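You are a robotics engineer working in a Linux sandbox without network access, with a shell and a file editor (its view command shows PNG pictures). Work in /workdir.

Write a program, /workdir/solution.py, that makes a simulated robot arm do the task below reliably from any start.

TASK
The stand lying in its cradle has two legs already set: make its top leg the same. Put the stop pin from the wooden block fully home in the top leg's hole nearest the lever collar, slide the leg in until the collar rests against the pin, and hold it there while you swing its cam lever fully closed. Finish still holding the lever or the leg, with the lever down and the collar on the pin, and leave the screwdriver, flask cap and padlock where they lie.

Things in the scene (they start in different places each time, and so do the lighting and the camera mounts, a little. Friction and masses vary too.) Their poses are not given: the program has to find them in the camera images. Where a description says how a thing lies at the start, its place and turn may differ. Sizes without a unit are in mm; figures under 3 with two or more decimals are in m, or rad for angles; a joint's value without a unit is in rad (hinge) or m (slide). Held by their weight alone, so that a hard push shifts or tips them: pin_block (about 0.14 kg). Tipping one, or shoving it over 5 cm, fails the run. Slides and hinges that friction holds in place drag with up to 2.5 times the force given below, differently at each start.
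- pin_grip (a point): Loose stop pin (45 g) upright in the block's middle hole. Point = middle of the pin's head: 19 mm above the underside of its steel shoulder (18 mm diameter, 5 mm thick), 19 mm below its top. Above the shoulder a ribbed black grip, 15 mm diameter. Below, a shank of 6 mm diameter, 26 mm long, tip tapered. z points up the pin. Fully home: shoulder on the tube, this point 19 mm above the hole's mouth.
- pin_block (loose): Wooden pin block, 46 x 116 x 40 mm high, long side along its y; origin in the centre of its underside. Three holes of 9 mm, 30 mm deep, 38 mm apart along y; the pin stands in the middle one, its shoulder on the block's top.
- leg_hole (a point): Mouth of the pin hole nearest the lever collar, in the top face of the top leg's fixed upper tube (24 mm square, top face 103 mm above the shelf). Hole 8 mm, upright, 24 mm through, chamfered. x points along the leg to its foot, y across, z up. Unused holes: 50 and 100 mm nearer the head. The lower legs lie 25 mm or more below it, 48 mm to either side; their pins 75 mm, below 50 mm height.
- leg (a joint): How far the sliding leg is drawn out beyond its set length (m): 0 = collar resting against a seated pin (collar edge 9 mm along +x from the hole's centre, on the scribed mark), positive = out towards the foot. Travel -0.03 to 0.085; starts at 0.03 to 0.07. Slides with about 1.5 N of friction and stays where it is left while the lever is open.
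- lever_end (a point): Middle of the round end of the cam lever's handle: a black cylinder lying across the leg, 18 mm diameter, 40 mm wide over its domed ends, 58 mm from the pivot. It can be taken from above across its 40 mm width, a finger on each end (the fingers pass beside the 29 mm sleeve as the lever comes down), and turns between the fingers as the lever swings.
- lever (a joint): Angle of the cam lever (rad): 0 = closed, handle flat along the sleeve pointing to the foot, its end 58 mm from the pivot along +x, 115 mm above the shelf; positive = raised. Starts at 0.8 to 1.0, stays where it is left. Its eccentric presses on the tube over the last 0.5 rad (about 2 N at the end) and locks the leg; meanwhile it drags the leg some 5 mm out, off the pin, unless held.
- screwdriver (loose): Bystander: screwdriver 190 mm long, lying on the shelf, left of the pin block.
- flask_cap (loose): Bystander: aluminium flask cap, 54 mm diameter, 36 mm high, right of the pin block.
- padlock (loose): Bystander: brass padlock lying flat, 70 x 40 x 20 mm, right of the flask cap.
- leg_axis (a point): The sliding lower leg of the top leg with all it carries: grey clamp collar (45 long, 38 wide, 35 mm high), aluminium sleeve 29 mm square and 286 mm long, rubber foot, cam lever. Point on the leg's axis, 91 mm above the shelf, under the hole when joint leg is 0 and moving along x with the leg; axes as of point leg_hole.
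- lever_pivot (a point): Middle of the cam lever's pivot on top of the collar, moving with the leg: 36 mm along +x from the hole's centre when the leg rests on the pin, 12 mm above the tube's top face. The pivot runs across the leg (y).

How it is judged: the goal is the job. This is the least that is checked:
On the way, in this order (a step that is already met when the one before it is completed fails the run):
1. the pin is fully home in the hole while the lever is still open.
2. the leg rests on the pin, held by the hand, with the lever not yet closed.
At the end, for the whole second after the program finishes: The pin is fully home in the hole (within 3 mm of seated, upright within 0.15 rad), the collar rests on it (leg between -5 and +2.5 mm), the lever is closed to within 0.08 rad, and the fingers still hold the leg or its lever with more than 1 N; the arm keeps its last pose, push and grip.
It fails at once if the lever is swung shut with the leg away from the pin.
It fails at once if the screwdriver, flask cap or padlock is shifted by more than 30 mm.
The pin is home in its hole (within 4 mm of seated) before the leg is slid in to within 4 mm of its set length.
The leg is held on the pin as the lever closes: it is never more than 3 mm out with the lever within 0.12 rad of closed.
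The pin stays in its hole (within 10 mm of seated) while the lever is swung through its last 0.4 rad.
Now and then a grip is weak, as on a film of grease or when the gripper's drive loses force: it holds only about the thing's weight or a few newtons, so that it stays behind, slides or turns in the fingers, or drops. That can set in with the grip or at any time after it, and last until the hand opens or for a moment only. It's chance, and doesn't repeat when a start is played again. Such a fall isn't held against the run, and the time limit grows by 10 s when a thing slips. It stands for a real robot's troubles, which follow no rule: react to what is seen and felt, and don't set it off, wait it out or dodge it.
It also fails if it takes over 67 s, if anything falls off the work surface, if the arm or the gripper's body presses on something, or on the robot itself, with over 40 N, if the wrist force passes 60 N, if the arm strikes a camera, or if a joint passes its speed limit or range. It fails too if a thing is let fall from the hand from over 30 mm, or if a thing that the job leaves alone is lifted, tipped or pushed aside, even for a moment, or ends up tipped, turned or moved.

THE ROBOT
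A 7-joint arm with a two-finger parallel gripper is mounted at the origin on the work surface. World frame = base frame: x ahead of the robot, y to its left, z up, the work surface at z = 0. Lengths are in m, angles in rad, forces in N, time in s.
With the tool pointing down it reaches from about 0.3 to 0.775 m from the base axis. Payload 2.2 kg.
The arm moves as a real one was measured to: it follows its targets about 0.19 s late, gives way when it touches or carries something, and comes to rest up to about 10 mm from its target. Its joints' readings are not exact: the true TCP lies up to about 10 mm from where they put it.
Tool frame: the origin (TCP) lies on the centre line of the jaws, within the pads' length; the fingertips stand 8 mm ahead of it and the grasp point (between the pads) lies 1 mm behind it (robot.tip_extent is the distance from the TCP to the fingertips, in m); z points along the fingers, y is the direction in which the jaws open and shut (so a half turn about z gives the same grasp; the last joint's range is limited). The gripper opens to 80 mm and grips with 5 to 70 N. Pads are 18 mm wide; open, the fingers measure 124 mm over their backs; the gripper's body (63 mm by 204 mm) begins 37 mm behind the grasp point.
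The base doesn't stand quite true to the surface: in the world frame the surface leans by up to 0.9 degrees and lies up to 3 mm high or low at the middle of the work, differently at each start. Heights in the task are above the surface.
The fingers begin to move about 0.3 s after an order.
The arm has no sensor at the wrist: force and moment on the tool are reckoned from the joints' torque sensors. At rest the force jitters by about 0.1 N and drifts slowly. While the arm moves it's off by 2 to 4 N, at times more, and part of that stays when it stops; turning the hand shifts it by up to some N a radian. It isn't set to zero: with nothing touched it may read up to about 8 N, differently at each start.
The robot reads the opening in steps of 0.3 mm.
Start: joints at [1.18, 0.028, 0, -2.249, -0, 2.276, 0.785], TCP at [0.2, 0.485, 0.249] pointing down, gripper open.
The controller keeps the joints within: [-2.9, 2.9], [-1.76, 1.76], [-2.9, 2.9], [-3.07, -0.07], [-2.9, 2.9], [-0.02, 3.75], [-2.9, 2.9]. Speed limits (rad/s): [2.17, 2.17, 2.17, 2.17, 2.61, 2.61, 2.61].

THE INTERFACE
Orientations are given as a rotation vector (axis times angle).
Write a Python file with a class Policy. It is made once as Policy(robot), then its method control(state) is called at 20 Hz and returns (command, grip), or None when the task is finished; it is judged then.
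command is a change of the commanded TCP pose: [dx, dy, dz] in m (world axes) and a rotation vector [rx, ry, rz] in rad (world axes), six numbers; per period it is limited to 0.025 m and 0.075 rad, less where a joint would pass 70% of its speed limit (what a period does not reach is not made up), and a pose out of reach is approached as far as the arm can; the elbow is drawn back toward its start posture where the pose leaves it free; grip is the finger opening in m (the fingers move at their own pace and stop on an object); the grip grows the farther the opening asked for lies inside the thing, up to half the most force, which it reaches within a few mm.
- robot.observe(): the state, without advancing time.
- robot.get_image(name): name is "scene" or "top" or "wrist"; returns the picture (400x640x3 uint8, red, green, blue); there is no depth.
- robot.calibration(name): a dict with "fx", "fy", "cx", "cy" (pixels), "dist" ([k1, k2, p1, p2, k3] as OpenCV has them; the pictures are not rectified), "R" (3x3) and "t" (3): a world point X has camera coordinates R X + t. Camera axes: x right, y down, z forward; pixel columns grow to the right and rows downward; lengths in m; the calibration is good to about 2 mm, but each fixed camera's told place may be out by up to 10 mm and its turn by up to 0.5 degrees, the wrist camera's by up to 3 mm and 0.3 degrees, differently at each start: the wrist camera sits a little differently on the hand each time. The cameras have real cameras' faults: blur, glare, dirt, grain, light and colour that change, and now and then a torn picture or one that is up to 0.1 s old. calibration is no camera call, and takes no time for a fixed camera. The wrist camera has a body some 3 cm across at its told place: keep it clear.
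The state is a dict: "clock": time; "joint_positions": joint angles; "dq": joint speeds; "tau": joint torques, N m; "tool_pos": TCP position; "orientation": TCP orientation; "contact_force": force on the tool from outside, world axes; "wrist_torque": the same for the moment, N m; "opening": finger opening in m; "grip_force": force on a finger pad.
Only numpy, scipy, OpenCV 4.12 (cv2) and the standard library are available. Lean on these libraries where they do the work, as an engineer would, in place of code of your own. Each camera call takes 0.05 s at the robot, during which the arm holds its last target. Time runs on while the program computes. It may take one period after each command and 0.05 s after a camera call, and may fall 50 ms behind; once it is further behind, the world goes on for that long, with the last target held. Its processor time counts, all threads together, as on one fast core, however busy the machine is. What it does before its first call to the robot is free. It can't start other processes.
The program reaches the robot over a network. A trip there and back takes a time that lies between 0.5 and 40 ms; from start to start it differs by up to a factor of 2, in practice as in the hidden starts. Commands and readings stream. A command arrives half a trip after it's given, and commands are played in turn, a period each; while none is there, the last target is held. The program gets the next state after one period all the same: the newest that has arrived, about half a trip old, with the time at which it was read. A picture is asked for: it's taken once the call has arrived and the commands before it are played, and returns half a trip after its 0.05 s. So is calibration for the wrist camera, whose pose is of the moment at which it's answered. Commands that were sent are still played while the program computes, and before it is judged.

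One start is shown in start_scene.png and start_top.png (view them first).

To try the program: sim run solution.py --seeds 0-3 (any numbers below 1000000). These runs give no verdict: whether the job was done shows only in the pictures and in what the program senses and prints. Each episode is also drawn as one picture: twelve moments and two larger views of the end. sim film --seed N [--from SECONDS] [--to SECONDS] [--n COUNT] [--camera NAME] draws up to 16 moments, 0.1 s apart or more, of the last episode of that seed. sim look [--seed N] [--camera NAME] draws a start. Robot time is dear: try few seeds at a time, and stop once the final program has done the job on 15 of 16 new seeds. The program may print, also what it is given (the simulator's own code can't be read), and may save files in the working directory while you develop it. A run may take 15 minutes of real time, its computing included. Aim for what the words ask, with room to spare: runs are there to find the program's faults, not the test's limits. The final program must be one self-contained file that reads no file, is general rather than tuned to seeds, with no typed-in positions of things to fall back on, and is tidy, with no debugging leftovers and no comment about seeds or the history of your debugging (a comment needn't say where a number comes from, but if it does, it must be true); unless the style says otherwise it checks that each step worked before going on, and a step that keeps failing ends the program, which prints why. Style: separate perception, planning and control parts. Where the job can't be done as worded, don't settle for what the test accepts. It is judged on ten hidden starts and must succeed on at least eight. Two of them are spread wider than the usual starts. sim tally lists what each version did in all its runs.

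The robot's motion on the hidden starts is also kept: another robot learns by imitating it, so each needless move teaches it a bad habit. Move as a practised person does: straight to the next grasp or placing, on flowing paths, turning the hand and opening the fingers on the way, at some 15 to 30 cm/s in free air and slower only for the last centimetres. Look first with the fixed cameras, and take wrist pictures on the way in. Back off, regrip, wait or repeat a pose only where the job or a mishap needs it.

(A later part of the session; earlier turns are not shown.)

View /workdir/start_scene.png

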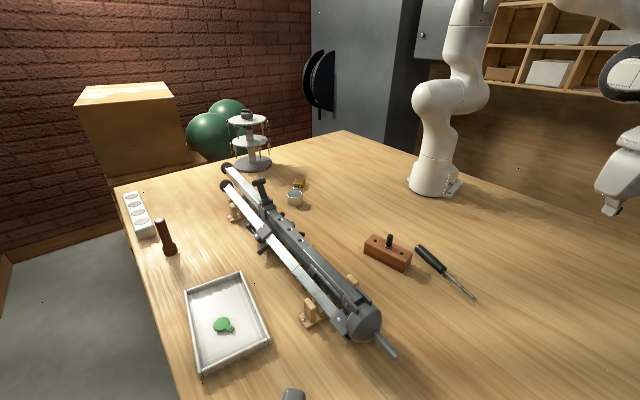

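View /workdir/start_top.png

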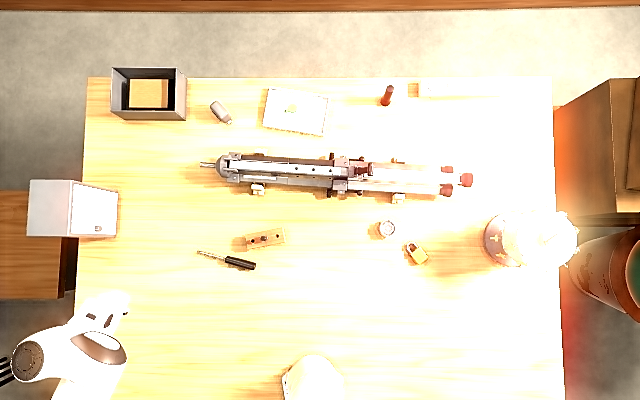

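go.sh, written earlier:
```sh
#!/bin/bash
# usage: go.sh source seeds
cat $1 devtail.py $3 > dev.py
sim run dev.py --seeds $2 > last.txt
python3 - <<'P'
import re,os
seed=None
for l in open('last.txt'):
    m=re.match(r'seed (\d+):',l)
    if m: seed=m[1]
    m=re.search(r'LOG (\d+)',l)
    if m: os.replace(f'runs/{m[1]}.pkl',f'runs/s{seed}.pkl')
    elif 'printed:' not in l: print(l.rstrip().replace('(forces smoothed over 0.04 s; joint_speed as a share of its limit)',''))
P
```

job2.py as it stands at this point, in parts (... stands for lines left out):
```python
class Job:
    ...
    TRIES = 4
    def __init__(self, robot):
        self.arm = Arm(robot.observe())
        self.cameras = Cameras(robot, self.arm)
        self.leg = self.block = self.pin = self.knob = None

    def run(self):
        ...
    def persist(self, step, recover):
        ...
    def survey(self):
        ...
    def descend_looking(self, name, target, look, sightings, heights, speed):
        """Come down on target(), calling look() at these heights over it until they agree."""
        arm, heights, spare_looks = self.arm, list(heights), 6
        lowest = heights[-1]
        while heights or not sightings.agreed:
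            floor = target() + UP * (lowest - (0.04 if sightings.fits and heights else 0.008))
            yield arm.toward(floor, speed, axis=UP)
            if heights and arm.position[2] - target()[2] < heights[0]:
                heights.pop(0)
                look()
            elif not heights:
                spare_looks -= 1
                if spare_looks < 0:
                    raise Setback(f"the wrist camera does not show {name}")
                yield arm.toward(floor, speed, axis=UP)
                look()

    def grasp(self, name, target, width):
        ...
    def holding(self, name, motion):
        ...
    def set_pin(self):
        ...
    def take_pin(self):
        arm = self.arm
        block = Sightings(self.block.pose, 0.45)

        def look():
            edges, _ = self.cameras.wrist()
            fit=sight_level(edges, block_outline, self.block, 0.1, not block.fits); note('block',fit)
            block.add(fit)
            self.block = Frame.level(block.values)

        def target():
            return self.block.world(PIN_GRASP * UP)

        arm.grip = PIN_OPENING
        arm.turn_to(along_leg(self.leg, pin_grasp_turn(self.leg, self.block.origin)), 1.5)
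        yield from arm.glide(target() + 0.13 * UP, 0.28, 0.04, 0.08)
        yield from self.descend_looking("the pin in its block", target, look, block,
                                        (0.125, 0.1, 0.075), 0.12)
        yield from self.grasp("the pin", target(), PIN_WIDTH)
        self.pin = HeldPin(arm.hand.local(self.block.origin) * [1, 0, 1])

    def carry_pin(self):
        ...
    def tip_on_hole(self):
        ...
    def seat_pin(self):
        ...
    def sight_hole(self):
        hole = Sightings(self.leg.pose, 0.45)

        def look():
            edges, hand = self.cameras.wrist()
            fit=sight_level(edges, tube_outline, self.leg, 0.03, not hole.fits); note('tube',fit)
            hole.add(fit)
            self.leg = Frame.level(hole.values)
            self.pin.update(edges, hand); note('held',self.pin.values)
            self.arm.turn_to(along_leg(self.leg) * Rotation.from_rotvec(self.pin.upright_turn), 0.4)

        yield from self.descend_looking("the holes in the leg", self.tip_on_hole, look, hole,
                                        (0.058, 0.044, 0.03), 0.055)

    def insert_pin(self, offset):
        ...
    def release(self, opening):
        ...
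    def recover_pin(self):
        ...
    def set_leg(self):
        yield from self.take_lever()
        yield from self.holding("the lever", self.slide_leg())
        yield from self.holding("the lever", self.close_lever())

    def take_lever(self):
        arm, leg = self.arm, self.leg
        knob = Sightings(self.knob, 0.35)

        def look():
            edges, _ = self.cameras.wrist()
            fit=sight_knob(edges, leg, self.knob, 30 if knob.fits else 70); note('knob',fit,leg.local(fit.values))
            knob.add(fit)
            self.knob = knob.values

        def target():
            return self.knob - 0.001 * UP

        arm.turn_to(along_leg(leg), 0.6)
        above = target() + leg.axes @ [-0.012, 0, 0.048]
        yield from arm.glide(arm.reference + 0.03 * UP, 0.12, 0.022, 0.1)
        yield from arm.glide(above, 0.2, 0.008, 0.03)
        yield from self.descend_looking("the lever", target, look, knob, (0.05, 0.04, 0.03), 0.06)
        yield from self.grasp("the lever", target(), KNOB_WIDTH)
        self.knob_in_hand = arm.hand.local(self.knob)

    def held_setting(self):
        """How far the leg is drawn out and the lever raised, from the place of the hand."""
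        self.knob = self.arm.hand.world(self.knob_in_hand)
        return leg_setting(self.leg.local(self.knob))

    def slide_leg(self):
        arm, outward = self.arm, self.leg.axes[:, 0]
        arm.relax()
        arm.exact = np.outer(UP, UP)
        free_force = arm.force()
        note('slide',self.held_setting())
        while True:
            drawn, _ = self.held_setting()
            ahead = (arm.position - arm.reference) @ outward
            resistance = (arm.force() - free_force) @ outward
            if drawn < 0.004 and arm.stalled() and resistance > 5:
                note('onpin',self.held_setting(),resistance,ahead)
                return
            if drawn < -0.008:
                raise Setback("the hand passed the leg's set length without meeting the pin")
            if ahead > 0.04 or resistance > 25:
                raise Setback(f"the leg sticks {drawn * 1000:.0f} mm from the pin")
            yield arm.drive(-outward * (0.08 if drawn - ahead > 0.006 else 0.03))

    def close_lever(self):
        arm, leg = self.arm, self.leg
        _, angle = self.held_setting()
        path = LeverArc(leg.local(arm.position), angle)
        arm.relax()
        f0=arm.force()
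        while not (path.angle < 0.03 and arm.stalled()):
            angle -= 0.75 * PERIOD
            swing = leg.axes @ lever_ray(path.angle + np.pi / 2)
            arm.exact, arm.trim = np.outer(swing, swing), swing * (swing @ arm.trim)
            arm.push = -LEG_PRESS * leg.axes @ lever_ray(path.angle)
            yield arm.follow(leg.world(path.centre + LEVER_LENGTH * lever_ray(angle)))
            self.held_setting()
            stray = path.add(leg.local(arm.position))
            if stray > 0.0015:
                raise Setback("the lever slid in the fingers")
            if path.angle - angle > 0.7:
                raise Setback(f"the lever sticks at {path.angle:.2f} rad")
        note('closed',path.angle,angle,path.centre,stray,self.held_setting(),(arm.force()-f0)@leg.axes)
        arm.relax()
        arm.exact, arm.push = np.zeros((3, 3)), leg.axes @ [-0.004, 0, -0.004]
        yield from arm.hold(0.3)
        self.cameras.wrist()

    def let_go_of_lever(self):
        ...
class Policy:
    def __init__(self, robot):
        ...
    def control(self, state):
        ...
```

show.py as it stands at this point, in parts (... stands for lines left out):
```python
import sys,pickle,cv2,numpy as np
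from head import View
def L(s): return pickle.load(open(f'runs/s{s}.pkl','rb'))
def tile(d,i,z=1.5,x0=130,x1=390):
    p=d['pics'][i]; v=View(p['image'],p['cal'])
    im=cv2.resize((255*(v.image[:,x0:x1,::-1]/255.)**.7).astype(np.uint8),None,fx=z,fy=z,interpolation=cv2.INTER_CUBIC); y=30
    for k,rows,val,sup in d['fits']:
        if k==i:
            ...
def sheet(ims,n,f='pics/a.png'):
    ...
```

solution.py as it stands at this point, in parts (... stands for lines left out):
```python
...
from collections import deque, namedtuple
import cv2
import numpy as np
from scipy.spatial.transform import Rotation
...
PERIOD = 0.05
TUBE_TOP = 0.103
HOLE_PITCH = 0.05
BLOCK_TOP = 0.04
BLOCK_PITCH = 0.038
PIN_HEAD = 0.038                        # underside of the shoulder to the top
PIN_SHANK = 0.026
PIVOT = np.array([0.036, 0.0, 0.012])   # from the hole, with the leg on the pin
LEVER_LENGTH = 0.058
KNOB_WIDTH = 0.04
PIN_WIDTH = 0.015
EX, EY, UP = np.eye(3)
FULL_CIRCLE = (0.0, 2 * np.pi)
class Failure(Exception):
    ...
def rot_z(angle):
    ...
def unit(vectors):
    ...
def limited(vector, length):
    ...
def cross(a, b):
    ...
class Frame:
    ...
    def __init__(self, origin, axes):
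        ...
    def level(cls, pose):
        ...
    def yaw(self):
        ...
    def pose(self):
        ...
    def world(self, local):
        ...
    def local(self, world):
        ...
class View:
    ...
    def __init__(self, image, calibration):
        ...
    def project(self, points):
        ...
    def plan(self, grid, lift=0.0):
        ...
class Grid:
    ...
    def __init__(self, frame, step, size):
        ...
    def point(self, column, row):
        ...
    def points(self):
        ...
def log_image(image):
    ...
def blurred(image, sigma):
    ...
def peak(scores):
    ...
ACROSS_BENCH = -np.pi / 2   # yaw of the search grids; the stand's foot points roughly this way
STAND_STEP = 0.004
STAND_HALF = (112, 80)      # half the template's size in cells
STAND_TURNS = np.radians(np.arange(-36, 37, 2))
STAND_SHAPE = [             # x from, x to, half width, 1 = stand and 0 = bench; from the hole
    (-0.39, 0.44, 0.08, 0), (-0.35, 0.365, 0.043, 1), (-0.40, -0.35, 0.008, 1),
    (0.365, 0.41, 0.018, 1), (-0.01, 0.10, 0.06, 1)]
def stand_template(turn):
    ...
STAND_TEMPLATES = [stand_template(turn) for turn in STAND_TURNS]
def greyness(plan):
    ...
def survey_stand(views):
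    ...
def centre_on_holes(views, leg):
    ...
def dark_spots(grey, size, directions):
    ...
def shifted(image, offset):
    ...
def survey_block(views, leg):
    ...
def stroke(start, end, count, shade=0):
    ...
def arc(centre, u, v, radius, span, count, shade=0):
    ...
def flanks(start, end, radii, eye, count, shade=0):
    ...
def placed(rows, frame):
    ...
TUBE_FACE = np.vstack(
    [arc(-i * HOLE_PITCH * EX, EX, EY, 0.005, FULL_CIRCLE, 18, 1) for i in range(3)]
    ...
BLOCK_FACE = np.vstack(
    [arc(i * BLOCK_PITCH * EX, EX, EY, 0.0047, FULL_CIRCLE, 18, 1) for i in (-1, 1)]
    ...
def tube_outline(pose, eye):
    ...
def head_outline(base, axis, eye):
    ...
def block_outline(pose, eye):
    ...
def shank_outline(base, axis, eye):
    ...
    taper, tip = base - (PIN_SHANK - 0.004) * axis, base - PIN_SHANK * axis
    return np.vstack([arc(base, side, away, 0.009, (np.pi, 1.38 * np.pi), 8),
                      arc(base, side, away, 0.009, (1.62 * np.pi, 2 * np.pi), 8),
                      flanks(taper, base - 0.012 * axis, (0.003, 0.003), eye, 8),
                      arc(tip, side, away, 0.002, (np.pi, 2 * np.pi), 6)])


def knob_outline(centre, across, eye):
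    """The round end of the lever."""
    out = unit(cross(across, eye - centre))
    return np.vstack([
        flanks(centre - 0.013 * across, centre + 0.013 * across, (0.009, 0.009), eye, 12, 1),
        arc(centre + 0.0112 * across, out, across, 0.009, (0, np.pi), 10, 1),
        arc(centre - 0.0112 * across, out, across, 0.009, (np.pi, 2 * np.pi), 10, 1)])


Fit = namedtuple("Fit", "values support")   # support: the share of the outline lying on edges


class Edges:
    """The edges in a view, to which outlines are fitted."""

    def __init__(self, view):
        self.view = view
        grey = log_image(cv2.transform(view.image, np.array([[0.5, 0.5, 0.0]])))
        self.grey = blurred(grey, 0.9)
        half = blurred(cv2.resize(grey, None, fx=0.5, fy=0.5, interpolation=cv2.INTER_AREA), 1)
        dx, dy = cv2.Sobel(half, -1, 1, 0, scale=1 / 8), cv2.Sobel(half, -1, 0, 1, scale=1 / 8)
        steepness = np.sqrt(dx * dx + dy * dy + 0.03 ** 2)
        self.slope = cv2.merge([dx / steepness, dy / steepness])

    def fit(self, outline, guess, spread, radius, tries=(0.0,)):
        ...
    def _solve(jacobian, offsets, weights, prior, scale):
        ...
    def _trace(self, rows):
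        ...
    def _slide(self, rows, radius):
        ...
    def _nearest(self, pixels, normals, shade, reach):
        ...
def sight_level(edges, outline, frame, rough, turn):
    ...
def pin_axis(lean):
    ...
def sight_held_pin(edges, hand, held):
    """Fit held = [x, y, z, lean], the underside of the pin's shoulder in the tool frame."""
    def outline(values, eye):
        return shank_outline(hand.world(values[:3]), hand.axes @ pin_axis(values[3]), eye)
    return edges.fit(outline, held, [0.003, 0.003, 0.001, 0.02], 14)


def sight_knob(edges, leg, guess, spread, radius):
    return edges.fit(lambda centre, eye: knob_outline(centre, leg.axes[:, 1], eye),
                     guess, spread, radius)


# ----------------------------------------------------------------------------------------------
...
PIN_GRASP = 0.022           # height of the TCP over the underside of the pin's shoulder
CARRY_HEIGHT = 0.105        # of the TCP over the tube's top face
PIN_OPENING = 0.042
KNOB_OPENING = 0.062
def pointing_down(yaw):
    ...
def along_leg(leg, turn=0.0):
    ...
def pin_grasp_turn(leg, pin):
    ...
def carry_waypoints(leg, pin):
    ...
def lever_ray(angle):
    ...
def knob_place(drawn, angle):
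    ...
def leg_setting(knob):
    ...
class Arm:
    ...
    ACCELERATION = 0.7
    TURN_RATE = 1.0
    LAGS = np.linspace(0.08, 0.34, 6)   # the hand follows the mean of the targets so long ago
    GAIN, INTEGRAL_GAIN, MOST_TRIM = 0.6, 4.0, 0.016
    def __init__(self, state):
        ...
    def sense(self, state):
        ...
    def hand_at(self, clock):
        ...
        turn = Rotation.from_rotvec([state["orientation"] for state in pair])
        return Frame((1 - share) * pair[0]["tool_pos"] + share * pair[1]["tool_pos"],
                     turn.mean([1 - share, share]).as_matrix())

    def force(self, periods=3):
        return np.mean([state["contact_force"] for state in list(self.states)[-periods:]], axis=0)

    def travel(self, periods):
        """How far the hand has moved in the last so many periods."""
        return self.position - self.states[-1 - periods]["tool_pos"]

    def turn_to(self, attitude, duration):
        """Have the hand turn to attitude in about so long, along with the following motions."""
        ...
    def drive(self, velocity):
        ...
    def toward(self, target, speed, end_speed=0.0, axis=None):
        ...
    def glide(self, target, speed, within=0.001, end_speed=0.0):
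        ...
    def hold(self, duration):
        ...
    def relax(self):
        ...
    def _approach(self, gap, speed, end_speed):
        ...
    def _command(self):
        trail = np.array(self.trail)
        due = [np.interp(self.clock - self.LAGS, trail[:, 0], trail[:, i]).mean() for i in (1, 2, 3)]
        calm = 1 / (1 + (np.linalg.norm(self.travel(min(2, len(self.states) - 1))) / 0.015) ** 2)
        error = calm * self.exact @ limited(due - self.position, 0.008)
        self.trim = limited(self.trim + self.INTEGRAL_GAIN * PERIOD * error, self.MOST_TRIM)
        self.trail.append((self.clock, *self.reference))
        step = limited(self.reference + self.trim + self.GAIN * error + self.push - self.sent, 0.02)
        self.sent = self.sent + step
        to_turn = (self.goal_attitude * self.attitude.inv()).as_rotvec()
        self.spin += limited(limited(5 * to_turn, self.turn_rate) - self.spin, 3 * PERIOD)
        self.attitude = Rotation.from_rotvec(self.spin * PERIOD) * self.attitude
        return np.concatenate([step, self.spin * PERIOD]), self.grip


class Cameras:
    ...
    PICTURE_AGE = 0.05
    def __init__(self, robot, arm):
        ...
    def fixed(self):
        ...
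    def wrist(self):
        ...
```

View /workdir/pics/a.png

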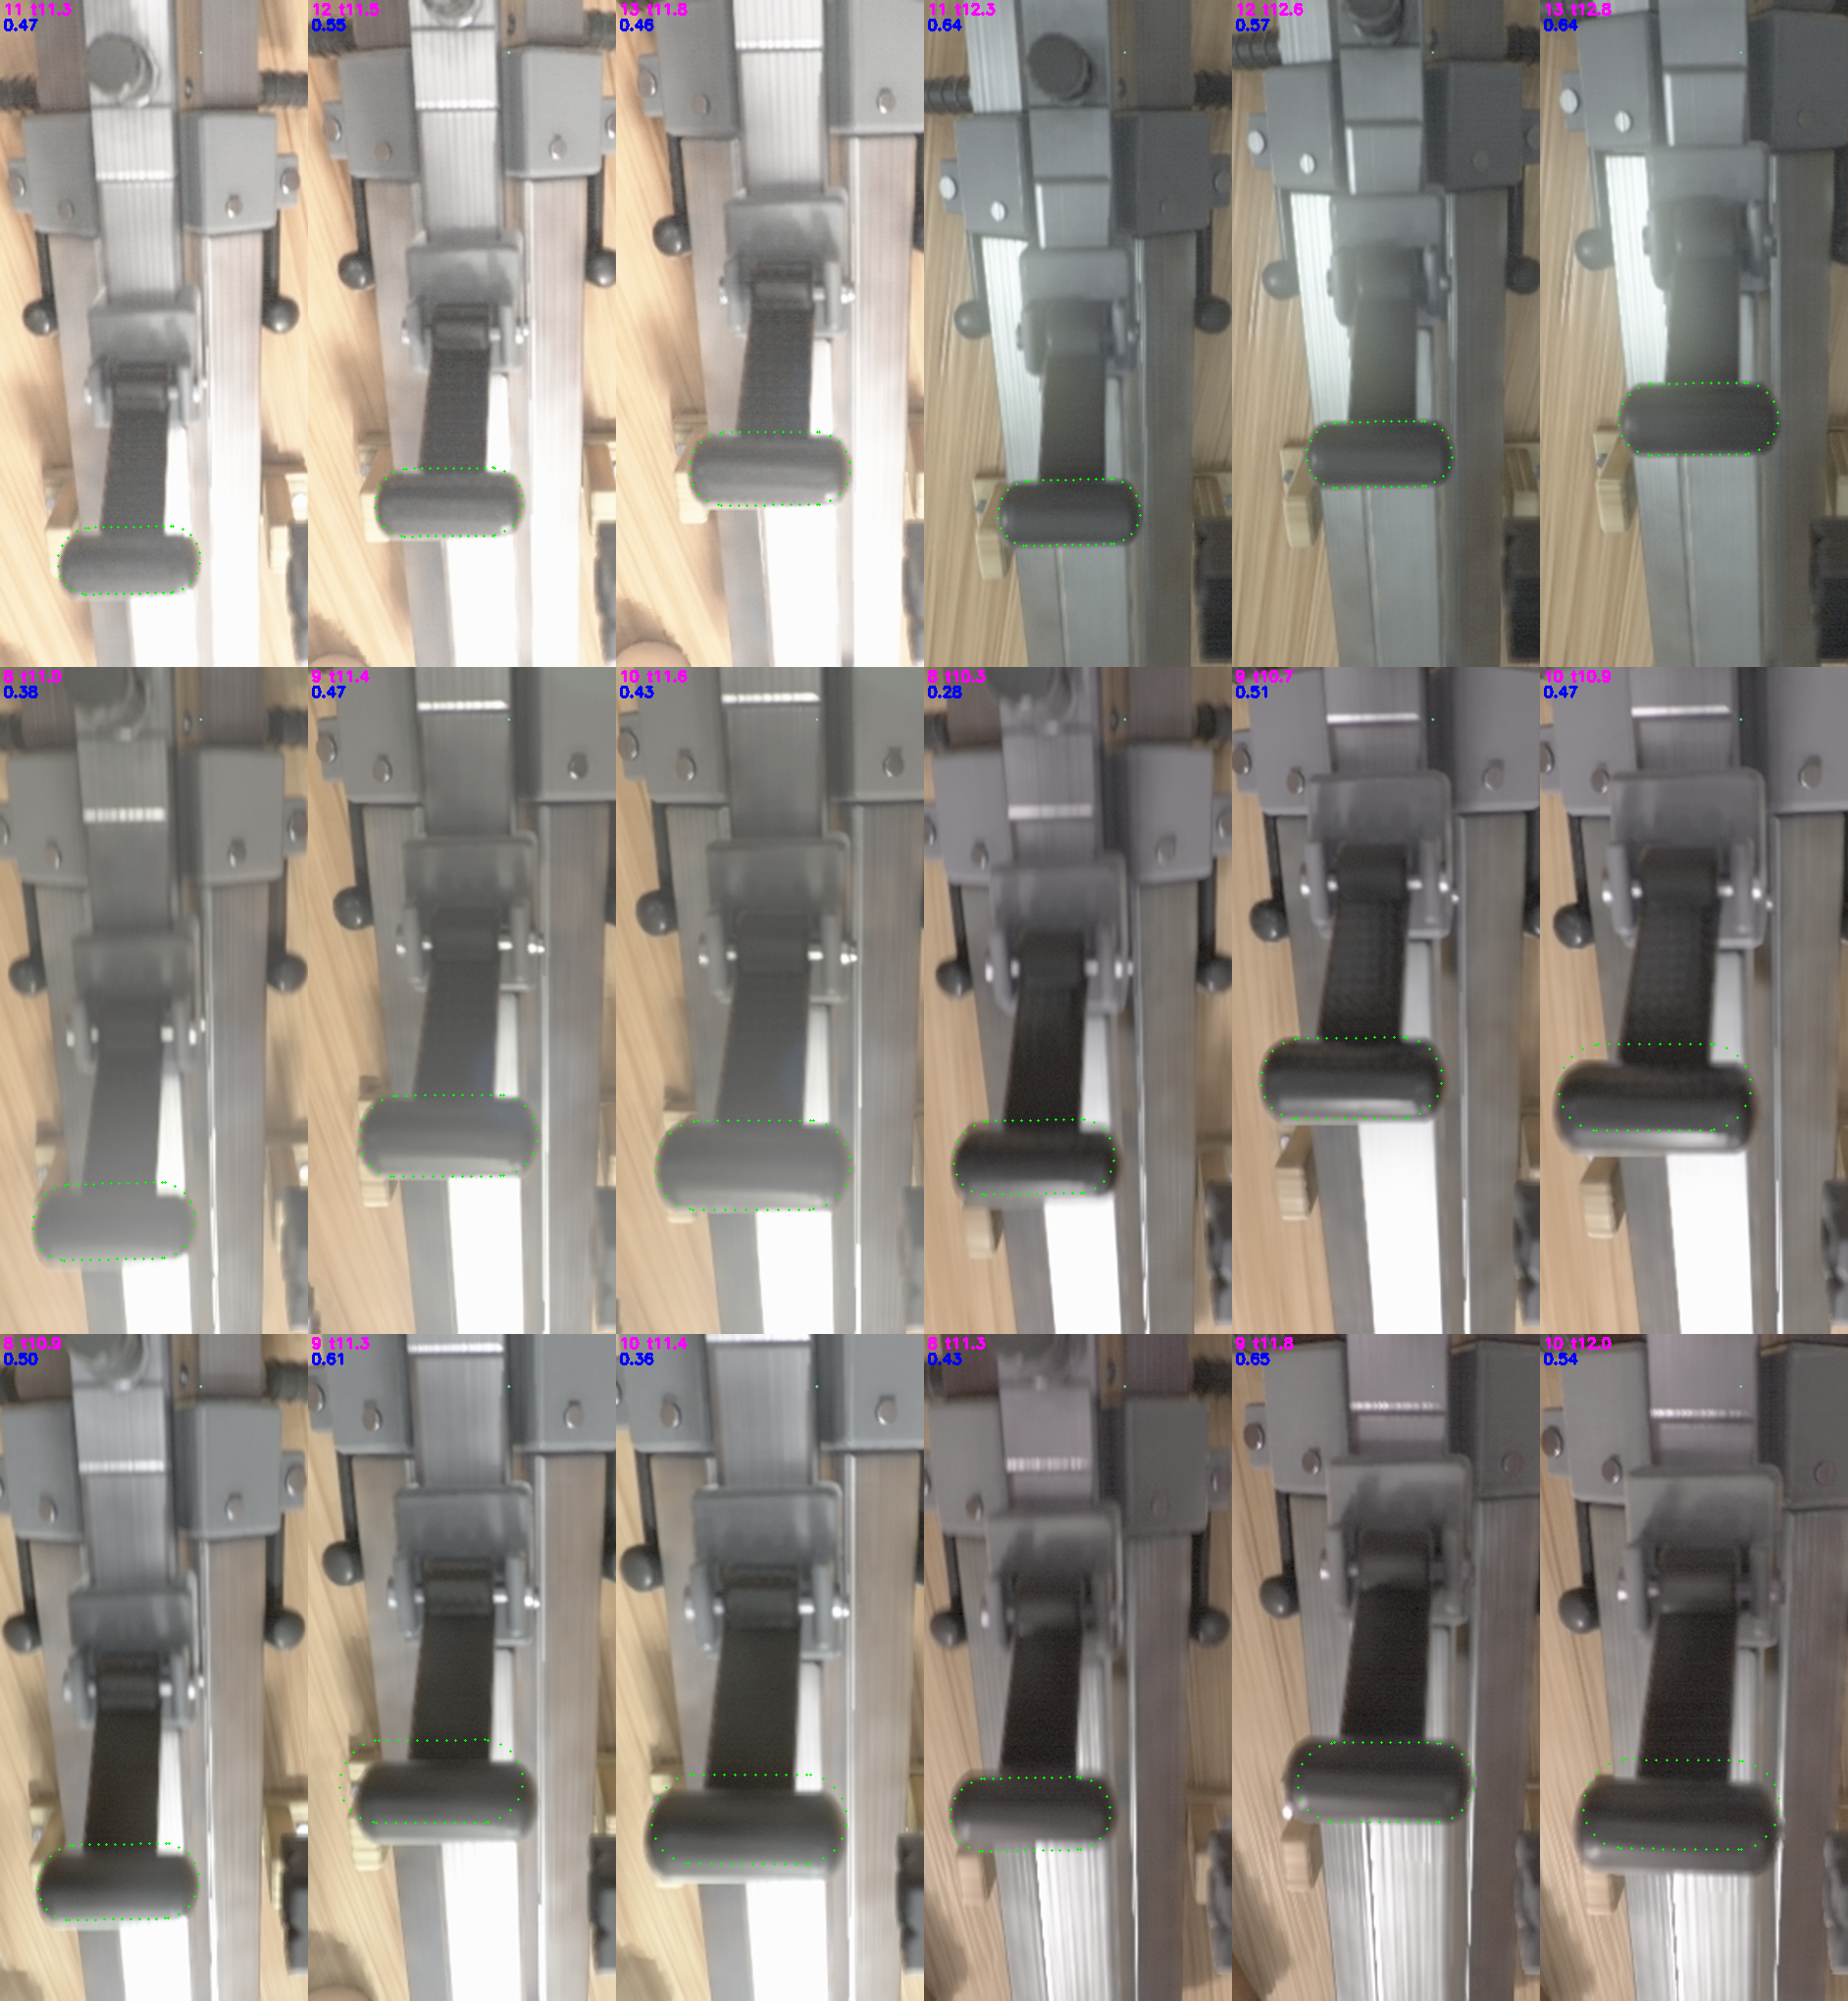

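```bash
cd /workdir; python3 - <<'E'
s=open('head.py').read()
def rep(a,b,new):
    global s
    i=s.index(a); j=s.index(b,i); s=s[:i]+new+s[j:]
rep('def knob_outline','Fit = named','''def lever_outline(knob, angle, leg, eye):
    """The lever with its round end at knob, and the collar it stands on."""
    outward, across, up = leg.axes.T
    along = leg.axes @ lever_ray(angle)
    pivot = knob - LEVER_LENGTH * along
    far = unit(cross(across, eye - knob))
    near_edge, far_edge = knob - 0.0086 * far, knob + 0.0086 * far
    rows = [stroke(far_edge - 0.014 * across, far_edge + 0.014 * across, 12, 1),
            stroke(near_edge + 0.0155 * across, near_edge + 0.0105 * across, 5, 1),
            stroke(near_edge - 0.0105 * across, near_edge - 0.0155 * across, 5, 1),
            arc(knob + 0.0105 * across, far, across, 0.0092, (0.5, np.pi - 0.5), 9, 1),
            arc(knob - 0.0105 * across, -far, -across, 0.0092, (0.5, np.pi - 0.5), 9, 1),
            flanks(pivot + 0.012 * along, knob - 0.012 * along, (0.0093, 0.0093), eye, 10, 1)]
    cam_edge = pivot - 0.0095 * unit(cross(across, eye - pivot))
    collar_edge = pivot - 0.027 * outward - 0.007 * up
    rows += [stroke(cam_edge + 0.008 * across, cam_edge - 0.008 * across, 6, 1),
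             stroke(collar_edge - 0.016 * across, collar_edge + 0.016 * across, 12)]
    return np.vstack(rows)


''')
rep('def sight_knob','class Sightings','''def sight_knob(edges, leg, drawn, angle):
    """Find the lever's end, given about how far the leg is drawn out and the lever raised."""
    def knob(values):
        return leg.world(knob_place(values[0], values[3]) + [0, values[1], values[2]])

    fit = edges.fit(lambda values, eye: lever_outline(knob(values), values[3], leg, eye),
                    [drawn, -0.002, 0.0, angle], [0.02, 0.005, 0.0015, 0.08], 76,
                    [np.array([0, 0, 0, turn]) for turn in (-0.16, -0.08, 0, 0.08, 0.16)])
    return Fit(knob(fit.values), fit.support)


''')
s=s.replace("grey = log_image(cv2.transform(view.image, np.array([[0.5, 0.5, 0.0]])))","grey = cv2.transform(view.image, np.array([[0.5, 0.5, 0.0]])).astype(np.float32)\n        grey = np.log(grey + 12 + OFFS * grey.mean())").replace("class Edges:","OFFS=0.3\nclass Edges:")
open('head.py','w').write(s)
E
cat > tk.py <<'E'
from show import *
import head,re,sys
from head import *
np.set_printoptions(precision=1,suppress=True,linewidth=200)
if len(sys.argv)>1: head.OFFS=float(sys.argv[1])
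_fit=Edges.fit; last=[]
def fit(self,o,*a,**k):
    f=_fit(self,o,*a,**k); last[:]=[o(f.values,self.view.eye),f.values]; return f
Edges.fit=fit
ims=[]
for s,ii in ((0,(11,12,13)),(1,(11,12,13)),(2,(8,9,10)),(3,(8,9,10)),(4,(8,9,10)),(5,(8,9,10))):
    d=L(s); leg=Frame.level([f[2] for f in d['fits'] if len(f[1])==len(TUBE_FACE)][-1]); d['fits']=[]
    for i in ii:
        p=d['pics'][i]; f=sight_knob(Edges(View(p['image'],p['cal'])),leg,.05,.9)
        print(s,leg.local(f.values)*1e3,last[1]*1e3,'%.2f'%f.support); d['fits'].append((i,last[0],0,f.support))
    ims+=[tile(d,i,1.7,180,365) for i in ii]
sheet(ims,6)
E
python3 tk.py
```

View /workdir/pics/a.png

```text
0 [139.   -3.   52.8] [ 60.9  -3.    0.9 756.9] 0.60
0 [132.8  -3.   60.4] [ 65.1  -3.   -0.1 992.6] 0.66
0 [135.   -3.   56.4] [ 60.2  -3.    1.3 837.8] 0.68
1 [117.8  -1.1  57.6] [ 44.   -1.1   1.5 861.7] 0.81
1 [117.   -1.6  58.1] [ 44.4  -1.6   1.1 889.2] 0.79
1 [115.1  -1.6  59.4] [ 43.9  -1.6   1.4 917.1] 0.79
2 [121.   -2.2  61.3] [  55.9   -2.2   -0.9 1044.1] 0.50
2 [125.7  -2.7  56.4] [ 52.   -2.7   0.3 863.9] 0.59
2 [123.   -2.8  60.7] [ 55.4  -2.8   0.  994.1] 0.59
3 [105.4  -2.3  60. ] [ 36.8  -2.3   0.1 973.5] 0.61
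3 [105.   -2.6  60.4] [ 36.3  -2.6   0.5 971. ] 0.56
3 [104.3  -2.5  60.8] [ 36.5  -2.5   0.3 989.3] 0.65
4 [126.7  -2.2  57.5] [ 54.2  -2.2   0.4 890.2] 0.66
4 [127.   -2.6  58.3] [ 54.8  -2.6   0.9 896.6] 0.68
4 [126.   -2.8  59.7] [ 55.   -2.8   1.4 924.1] 0.69
5 [102.9  -2.2  59.1] [ 34.2  -2.2  -0.8 971.1] 0.74
5 [104.1  -2.4  60.1] [ 34.9  -2.4   0.5 962.1] 0.67
5 [103.6  -2.5  59.7] [ 34.5  -2.5   0.  964.6] 0.59
```

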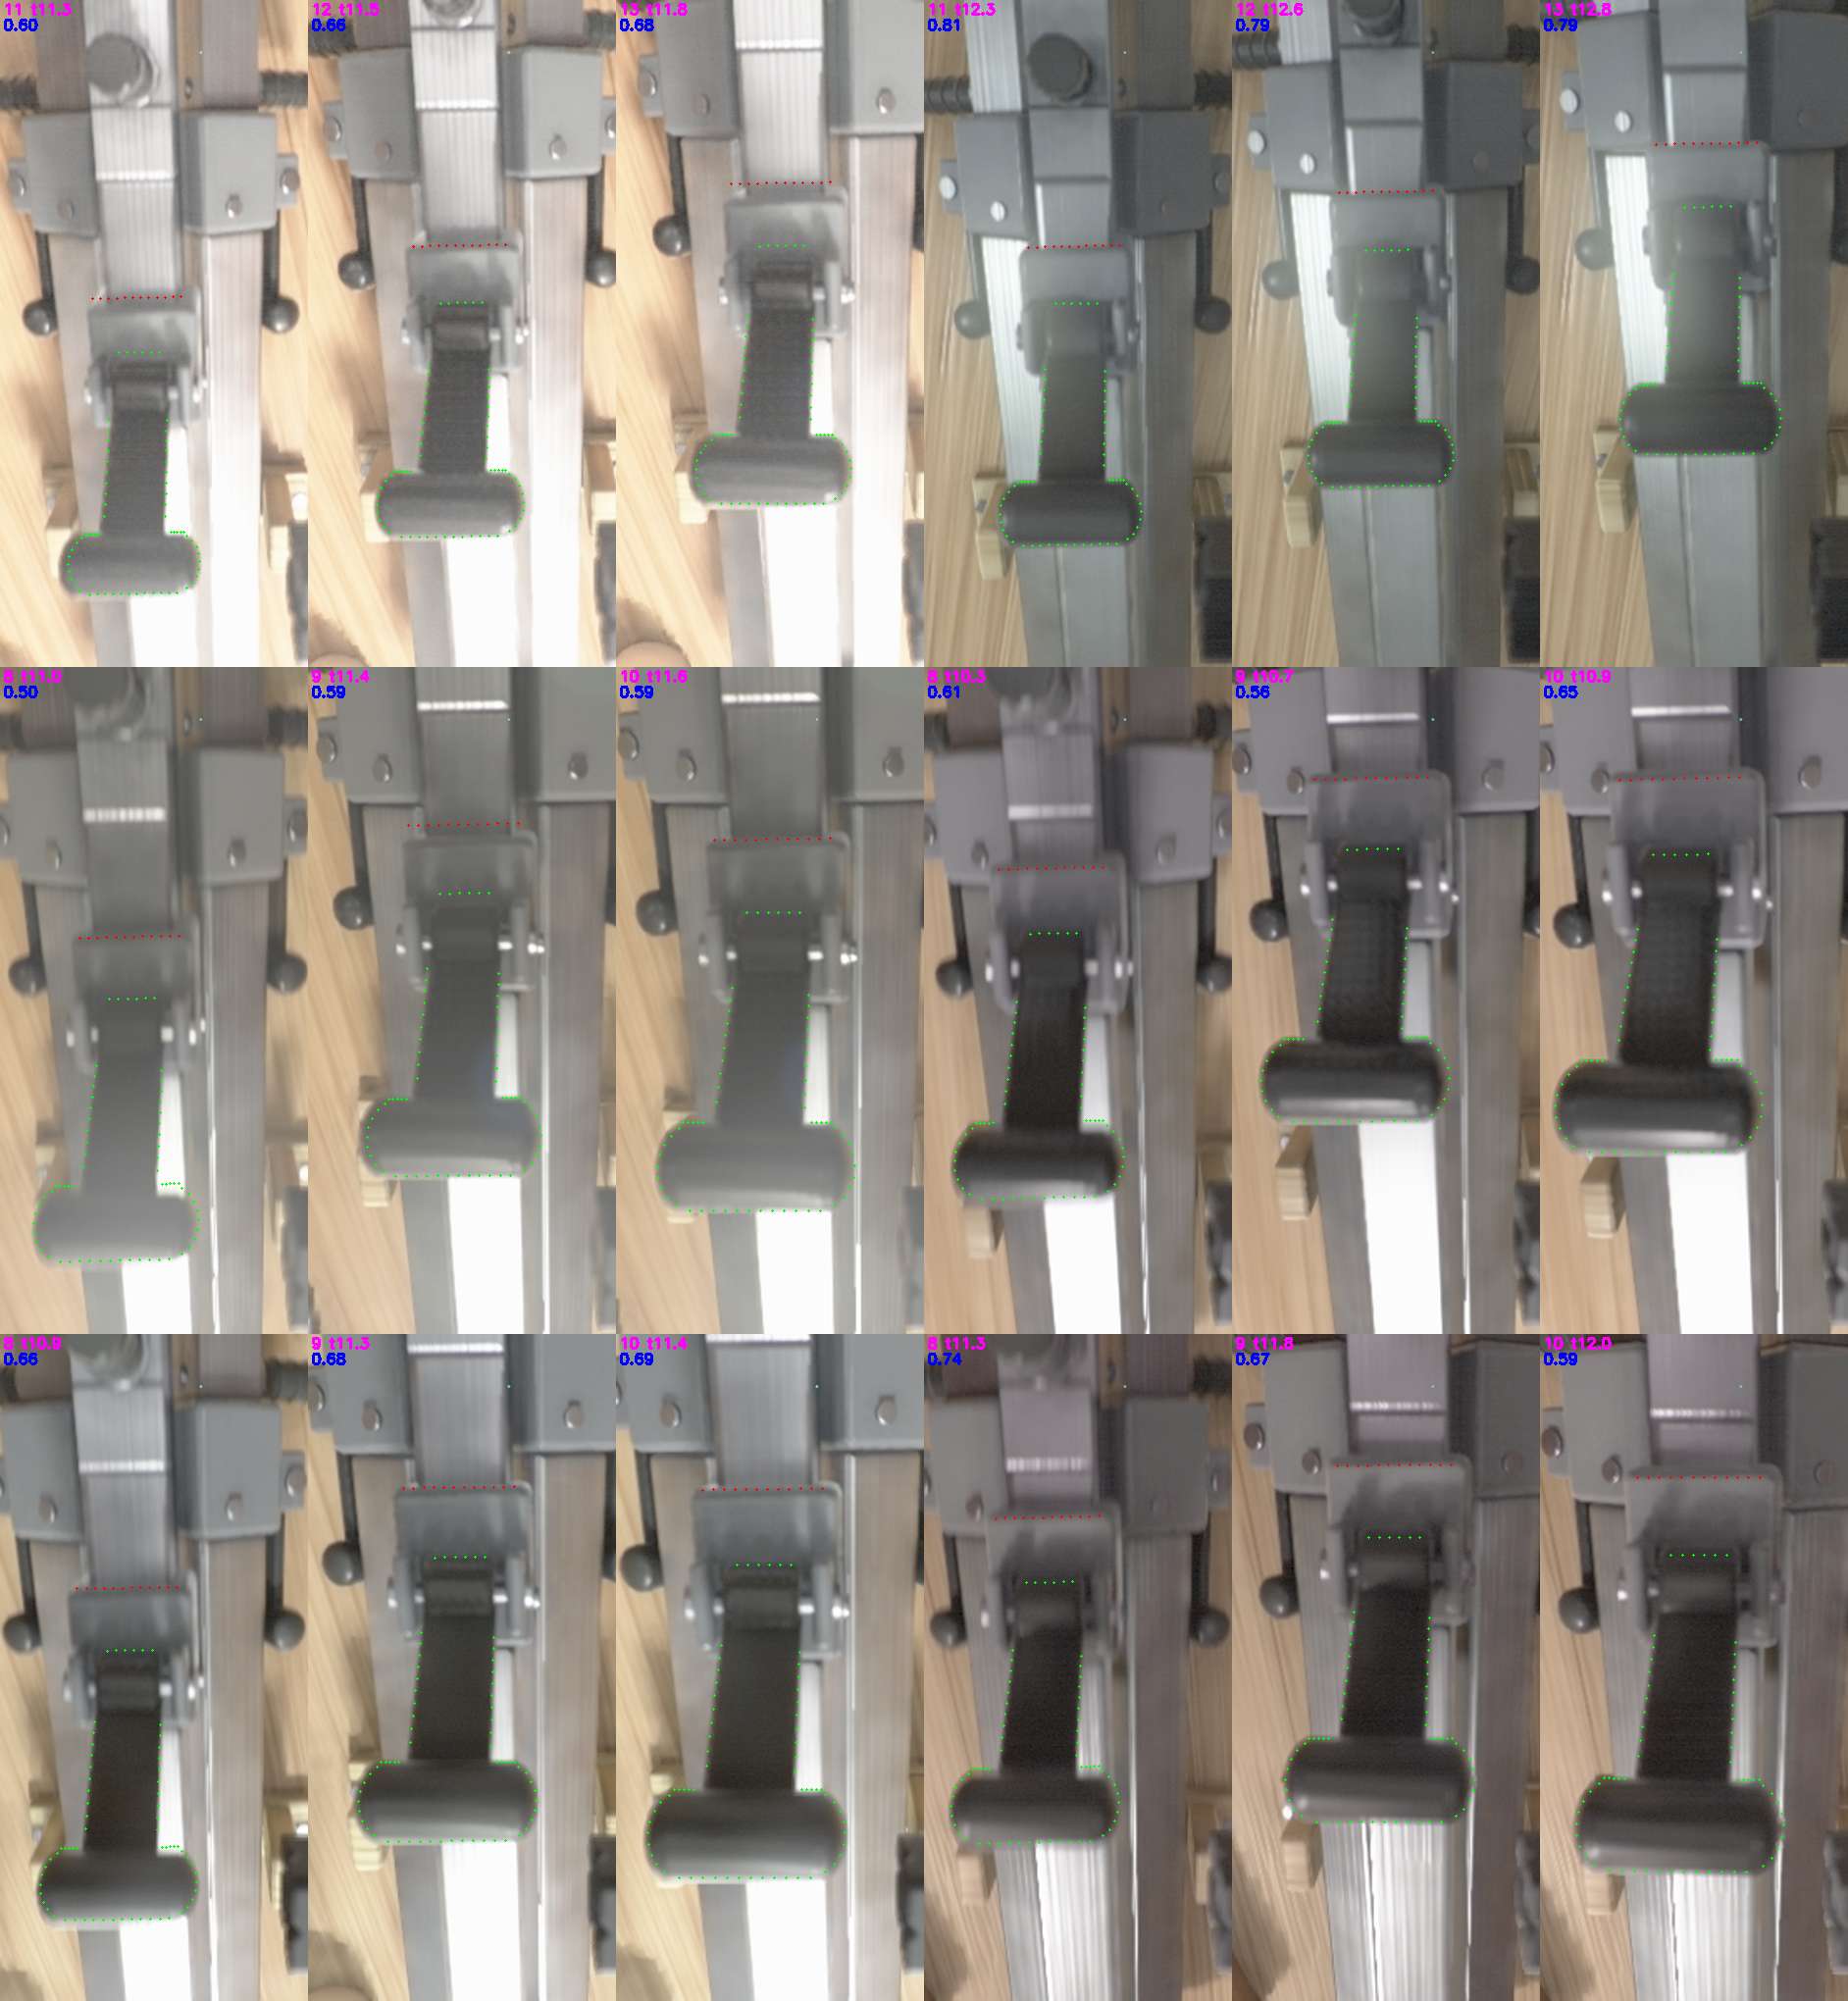

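```bash
cd /workdir; python3 - <<'E'
s=open('head.py').read()
def rep(a,b,new):
    global s
    i=s.index(a); j=s.index(b,i); s=s[:i]+new+s[j:]
rep('    collar_edge = pivot','    return np.vstack(rows)','''    collar_top = pivot - 0.0267 * outward - 0.007 * up
    collar_foot = pivot - 0.027 * outward - PIVOT[2] * up
    collar_back = pivot + 0.0178 * outward - 0.007 * up
    rows += [stroke(cam_edge + 0.008 * across, cam_edge - 0.008 * across, 10, 1),
             stroke(collar_top - 0.017 * across, collar_top + 0.017 * across, 10),
             stroke(collar_foot + 0.01 * across, collar_foot - 0.01 * across, 8, 1),
             stroke(collar_back + 0.011 * across, collar_back + 0.017 * across, 4),
             stroke(collar_back - 0.011 * across, collar_back - 0.017 * across, 3)]
''')
rep('    fit = edges.fit(lambda values, eye: lever','class Sightings','''    def outline(values, eye):
        return lever_outline(knob(values), values[3], leg, eye)

    fits = [edges.fit(outline, [drawn, -0.002, 0.0, angle + turn], [0.02, 0.005, 0.0015, 0.05], 70)
            for turn in (-0.07, 0, 0.07)]
    best = max(fits, key=lambda fit: fit.support)
    return Fit(knob(best.values), best.support)


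''')
open('head.py','w').write(s)
E
for o in 0 .3 1; do python3 tk.py $o | awk '{print}' > o$o.txt; done; paste o0.txt o.3.txt o1.txt | sed 's/\] \[[^]]*\]/]/g'; rm o0.txt o.3.txt o1.txt
```

```text
0 [132.2  -2.7  60.4] 0.62	0 [132.   -2.6  60.6] 0.62	0 [132.1  -2.6  60.6] 0.58
0 [134.4  -3.2  58.7] 0.66	0 [134.3  -3.2  58.8] 0.66	0 [134.2  -3.1  58.8] 0.61
0 [132.8  -3.1  60. ] 0.63	0 [132.6  -3.1  60.4] 0.63	0 [135.5  -3.   55.8] 0.58
1 [116.4  -1.   59.4] 0.77	1 [116.2  -0.9  59.7] 0.73	1 [116.   -0.9  60. ] 0.75
1 [117.6  -1.8  56.9] 0.76	1 [117.3  -1.7  57.4] 0.74	1 [117.   -1.7  57.9] 0.71
1 [115.1  -1.7  59.4] 0.81	1 [115.2  -1.7  59.3] 0.79	1 [115.1  -1.6  59.6] 0.72
2 [121.6  -2.2  60.4] 0.47	2 [121.3  -2.2  60.7] 0.45	2 [121.2  -2.1  60.8] 0.40
2 [125.9  -2.8  56. ] 0.61	2 [123.8  -2.7  59.4] 0.59	2 [123.8  -2.7  59.3] 0.54
2 [125.4  -2.8  57.1] 0.52	2 [123.9  -2.8  59.2] 0.53	2 [123.8  -2.8  59.4] 0.50
3 [106.1  -2.4  59. ] 0.64	3 [105.6  -2.3  59.8] 0.59	3 [105.4  -2.3  60. ] 0.50
3 [105.6  -2.7  58.6] 0.52	3 [106.   -2.6  58.3] 0.59	3 [106.5  -2.6  57.7] 0.53
3 [106.8  -2.9  57.2] 0.61	3 [106.5  -2.8  57.4] 0.55	3 [106.3  -2.7  57.6] 0.52
4 [125.1  -2.   59.1] 0.62	4 [126.   -2.1  58.3] 0.62	4 [125.3  -2.   59. ] 0.55
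4 [127.1  -2.6  58. ] 0.71	4 [126.8  -2.6  58.4] 0.67	4 [126.5  -2.5  58.8] 0.61
4 [128.3  -3.   56.9] 0.70	4 [125.4  -2.7  60. ] 0.69	4 [127.8  -2.9  57.5] 0.63
5 [105.7  -2.1  54.7] 0.59	5 [105.5  -2.2  55. ] 0.58	5 [102.7  -2.1  59.3] 0.57
5 [105.   -2.5  58.8] 0.50	5 [104.1  -2.4  60.1] 0.57	5 [104.   -2.3  60.3] 0.56
5 [108.2  -2.9  54. ] 0.59	5 [105.4  -2.6  57.1] 0.50	5 [103.2  -2.5  60. ] 0.47
```

```bash
cd /workdir; python3 - <<'E'
s=open('head.py').read()
def rep(a,b,new):
    global s
    i=s.index(a); j=s.index(b,i); s=s[:i]+new+s[j:]
s=s.replace("OFFS=0.3\n","").replace("OFFS *","0.3 *")
rep('def sight_knob','    def knob(values)','''def sight_knob(edges, leg, drawn, angles):
    """Find the lever's end, given about how far the leg is drawn out and the likely angles."""
''')
rep('    fits = [edges.fit(outline, [drawn','    best = max','''    fits = [edges.fit(outline, [drawn, -0.002, 0.0, angle], [0.02, 0.005, 0.0015, 0.05], 70)
            for angle in angles]
''')
s=s.replace("def __init__(self, guess, least_support):\n        self.values, self.least_support = np.array(guess, float), least_support","def __init__(self, guess, least_support, tolerance):\n        self.values = np.array(guess, float)\n        self.least_support, self.tolerance = least_support, tolerance").replace("axis=2) < 0.0035","axis=2) < self.tolerance")
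s=s.replace('''    def stalled(self):
        return np.linalg.norm(self.travel(2)) < 0.0004
''','''    def speed(self):
        earlier = self.states[-min(3, len(self.states))]
        distance = np.linalg.norm(self.position - earlier["tool_pos"])
        return distance / max(self.clock - earlier["clock"], PERIOD)

    def stalled(self):
        return self.speed() < 0.004
''')
rep('    def travel(self','    def speed','')
rep('        calm = 1 /','        error =','        calm = 1 / (1 + (self.speed() / 0.15) ** 2)\n')
open('head.py','w').write(s)
s=open('job2.py').read()
s=s.replace("Sightings(self.block.pose, 0.45)","Sightings(self.block.pose, 0.45, 0.0035)").replace("Sightings(self.leg.pose, 0.45)","Sightings(self.leg.pose, 0.45, 0.003)").replace("Sightings(self.knob, 0.35)","Sightings(self.knob, 0.4, 0.005)")
s=s.replace("sight_knob(edges, leg, self.knob, 30 if knob.fits else 70)","sight_knob(edges, leg, drawn, angle + np.array(doubt))")
s=s.replace("        knob = Sightings(self.knob","        drawn, angle = leg_setting(leg.local(self.knob))\n        doubt = (-0.07, 0, 0.07) if self.knob_in_hand is None else (-0.1, 0, 0.1, 0.2, 0.3)\n        knob = Sightings(self.knob")
s=s.replace("self.pin = self.knob = None","self.pin = self.knob = self.knob_in_hand = None")
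s=s.replace("if heights and arm.position[2] - target()[2] < heights[0]:","if heights and arm.position[2] - target()[2] < heights[0] and arm.speed() < speed + 0.06:")
s=s.replace("""        yield from self.holding("the lever", self.slide_leg())
""","""        if self.held_setting()[1] < 0.55:
            yield from self.holding("the lever", self.reopen_lever())
        yield from self.holding("the lever", self.slide_leg())
""")
s=s.replace("    def slide_leg(self):",'''    def reopen_lever(self):
        """Raise a lever that was lost half closed, so that the leg slides freely again."""
        arm, leg = self.arm, self.leg
        _, angle = self.held_setting()
        centre = leg.local(arm.position) - LEVER_LENGTH * lever_ray(angle)
        arm.relax()
        while self.held_setting()[1] < 0.55:
            angle += 0.75 * PERIOD
            if angle > 1.2:
                raise Setback("the lever does not open")
            swing = leg.axes @ lever_ray(angle + np.pi / 2)
            arm.exact = np.outer(swing, swing)
            yield arm.follow(leg.world(centre + LEVER_LENGTH * lever_ray(angle)))

    def slide_leg(self):''')
s=s.replace("if stray > 0.0015:","if stray > 0.0015 or path.angle < -0.2:")
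open('job2.py','w').write(s)
E
cat > sm.py <<'E'
import sys,pickle
for s in sys.argv[2:]:
    d=pickle.load(open(f'runs/s{s}.pkl','rb')); print('--',s)
    for n in d['notes']:
        if sys.argv[1]=='all' or n.split()[1] in sys.argv[1].split(','): print('  ',n)
    w=[(round(l['clock'],2),round(l['grip_force'],1),round(l['opening']*1e3,1)) for p,l in zip(d['log'],d['log'][1:]) if l['grip']==0 and p['grip']==0 and p['grip_force']>.5 and l['grip_force']<30 and abs(p['opening']-l['opening'])<.002]
    if w: print('   WEAK',w[:3],len(w))
E
cat head.py job2.py > v2s.py; ./go.sh v2s.py 3,6-16 | grep -v drawn; python3 sm.py enter,seat,onpin,closed 3 {6..16}
```

```text
seed 3: ran (17.24 s, 0.32 s of it while the program computed)
  peaks : {'wrist_N': 16.21, 'joint_speed': 0.41}
seed 6: ran (16.87 s, 0.25 s of it while the program computed)
  peaks : {'wrist_N': 16.02, 'joint_speed': 0.42}
seed 7: ran (16.32 s, 0.31 s of it while the program computed)
  peaks : {'wrist_N': 19.23, 'joint_speed': 0.38}
seed 8: ran (17.74 s, 0.25 s of it while the program computed)
  peaks : {'wrist_N': 14.58, 'joint_speed': 0.36}
seed 9: ran (17.21 s, 0.34 s of it while the program computed)
  peaks : {'wrist_N': 16.87, 'joint_speed': 0.38}
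seed 10: ran (16.85 s, 0.25 s of it while the program computed)
  peaks : {'wrist_N': 15.54, 'joint_speed': 0.41}
seed 11: ran (17.02 s, 0.29 s of it while the program computed)
  peaks : {'wrist_N': 19.47, 'joint_speed': 0.32}
seed 12: ran (17.34 s, 0.19 s of it while the program computed)
  peaks : {'wrist_N': 17.41, 'joint_speed': 0.41}
seed 13: ran (16.58 s, 0.3 s of it while the program computed)
  peaks : {'wrist_N': 20.22, 'joint_speed': 0.36}
seed 14: ran (16.4 s, 0.3 s of it while the program computed)
  peaks : {'wrist_N': 14.9, 'joint_speed': 0.61}
seed 15: ran (17.52 s, 0.28 s of it while the program computed)
  peaks : {'wrist_N': 17.26, 'joint_speed': 0.41}
seed 16: ran (16.11 s, 0.24 s of it while the program computed)
  peaks : {'wrist_N': 16.01, 'joint_speed': 0.38}
12 run
-- 3
   8.14 enter [-0.0001  0.0006 -0.0059] [-0.3096  1.2956  0.8303]
   8.72 seat [-0.0014  0.0008  0.0026] True [0.0012 0.0006 0.0219 0.0062] [-3.1907  0.5995  4.0438]
   13.80 onpin [-0.0021  1.0569] 10.5462 0.0293
   15.55 closed -0.0309 -0.2556 [ 0.0352 -0.0031  0.0088] 0.0003 [-0.0016 -0.0312] [-4.7117 -3.0739 10.1547]
-- 6
   8.14 enter [-0.0008  0.0003 -0.0052] [-1.1586 -0.1757  1.2942]
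   8.68 seat [-0.0017  0.0008  0.0037] True [ 0.0011  0.0008  0.022  -0.0071] [-3.5618  1.0146  5.453 ]
   13.37 onpin [0.0023 1.0791] 5.5035 0.0146
   15.17 closed -0.0346 -0.2709 [ 0.0311 -0.0034  0.0129] 0.0001 [-0.0043  0.0364] [-0.4929 -5.0184 13.9756]
-- 7
   7.62 enter [-0.0002  0.0002 -0.0049] [-0.4807  2.2329  0.7917]
   8.37 seat [-0.0015  0.0003  0.0022] True [ 0.0015 -0.0003  0.0208 -0.0158] [-2.5457 -0.083   4.3796]
   12.93 onpin [-0.0026  1.0089] 6.2165 0.0181
   14.62 closed -0.0495 -0.2661 [ 0.0352 -0.0024  0.0067] 0.0001 [-0.0012 -0.0625] [ 2.2581 -9.7896  9.8145]
-- 8
   8.74 enter [-0.0002  0.0003 -0.0051] [-0.4507  1.0988  0.5485]
   9.53 seat [-0.001   0.0006  0.0016] True [ 0.0035 -0.0005  0.0218  0.0135] [-2.7971  0.7513  4.5436]
   14.33 onpin [-0.      1.0141] 6.1423 0.0198
   16.03 closed -0.0299 -0.2609 [ 0.0318 -0.0013  0.0131] 0.0002 [-0.005   0.0328] [-2.1891 -1.4699  8.1336]
-- 9
   8.50 enter [-0.0014  0.0002 -0.0065] [-0.8146 -0.7753  1.2328]
   9.08 seat [-0.0005  0.0012  0.0009] True [0.0013 0.002  0.0225 0.0111] [-0.5339  0.7423  5.3799]
   13.67 onpin [0.0007 1.0969] 6.6981 0.0166
   15.52 closed -0.0298 -0.2906 [ 0.0345 -0.003   0.0117] 0.0001 [-0.0043  0.0212] [-3.5056 -3.8508 13.4321]
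-- 10
   8.56 enter [-0.0004  0.0003 -0.0048] [-0.4986  0.3235  3.2079]
   9.13 seat [-0.001   0.0005  0.0011] True [ 0.0016 -0.0012  0.0219 -0.0088] [-3.6383 -1.4051  7.9936]
   13.62 onpin [-0.0007  0.9089] 5.1226 0.0153
   15.17 closed -0.036 -0.2536 [ 0.0332 -0.001   0.0105] 0.0001 [-0.0028 -0.0078] [-1.0481 -8.3209  9.0769]
-- 11
   8.28 enter [-0.0013  0.0016 -0.0022] [-0.1825 -1.6349  6.2479]
   9.00 seat [-0.0001  0.0001 -0.0014] True [ 0.0008  0.0011  0.0205 -0.0102] [-5.7152  0.2274  7.4473]
   13.69 onpin [-0.0056  0.9143] 6.9207 0.0197
   15.34 closed -0.0931 -0.3232 [ 0.0348 -0.0037  0.0047] 0.0002 [-0.0011 -0.1421] [-2.9117 -4.1612 17.5492]
-- 12
   7.91 enter [ 0.0005  0.001  -0.0046] [-2.5171 -1.1837  0.8503]
   8.54 seat [-0.0009  0.001   0.0008] True [0.0018 0.0004 0.0216 0.0048] [-4.3125 -1.37    4.8444]
   13.84 onpin [-0.0009  1.1044] 11.5846 0.0331
   15.64 closed -0.0217 -0.2456 [ 0.0344 -0.0013  0.0084] 0.0004 [-0.0021 -0.0063] [-8.5787 -1.2781  8.9332]
-- 13
   8.08 enter [ 0.0003  0.0009 -0.0047] [-1.3114  1.1901  0.4231]
   8.67 seat [-0.0008  0.0011  0.0017] True [0.001  0.0016 0.0219 0.0054] [-2.0806  1.1208  5.9099]
   13.18 onpin [-0.0044  0.9337] 7.0509 0.0193
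   14.88 closed -0.042 -0.3413 [ 0.0366 -0.0035  0.0047] 0.0001 [ 0.0012 -0.103 ] [-1.1753 -2.8205  8.227 ]
-- 14
   7.81 enter [-0.0004  0.001  -0.0053] [0.1215 0.151  0.0005]
   8.34 seat [-0.0014  0.0015  0.002 ] True [0.0017 0.0015 0.0226 0.0295] [-1.2795  1.3573  9.0046]
   12.95 onpin [0.0004 1.0383] 7.2438 0.0182
   14.70 closed -0.0252 -0.2742 [ 0.0346 -0.0023  0.0114] 0.0001 [-0.0039  0.0251] [-1.7626 -2.6622  6.2311]
-- 15
   8.83 enter [ 0.0002  0.0005 -0.0047] [-0.1213  0.1699  0.4505]
   9.56 seat [-0.0007  0.0007  0.0007] True [ 0.001  -0.002   0.0211 -0.004 ] [-1.3874 -1.2111  4.814 ]
   14.28 onpin [-0.0016  0.8911] 6.0683 0.0186
   15.83 closed -0.0473 -0.2714 [0.0326 0.0008 0.0093] 0.0001 [-0.0028 -0.0298] [ 0.3295 -4.1373 10.3263]
-- 16
   7.86 enter [-0.0009  0.0004 -0.0055] [0.4497 0.3905 1.6432]
   8.43 seat [-0.0009  0.0006  0.001 ] True [0.0009 0.     0.0219 0.0078] [-2.0536  1.4479  7.0869]
   12.82 onpin [0.0009 0.9473] 7.5294 0.0136
   14.43 closed -0.0238 -0.2527 [ 0.033  -0.0017  0.0114] 0.0001 [-0.0028  0.0249] [-0.1607 -7.9659 11.9978]
```

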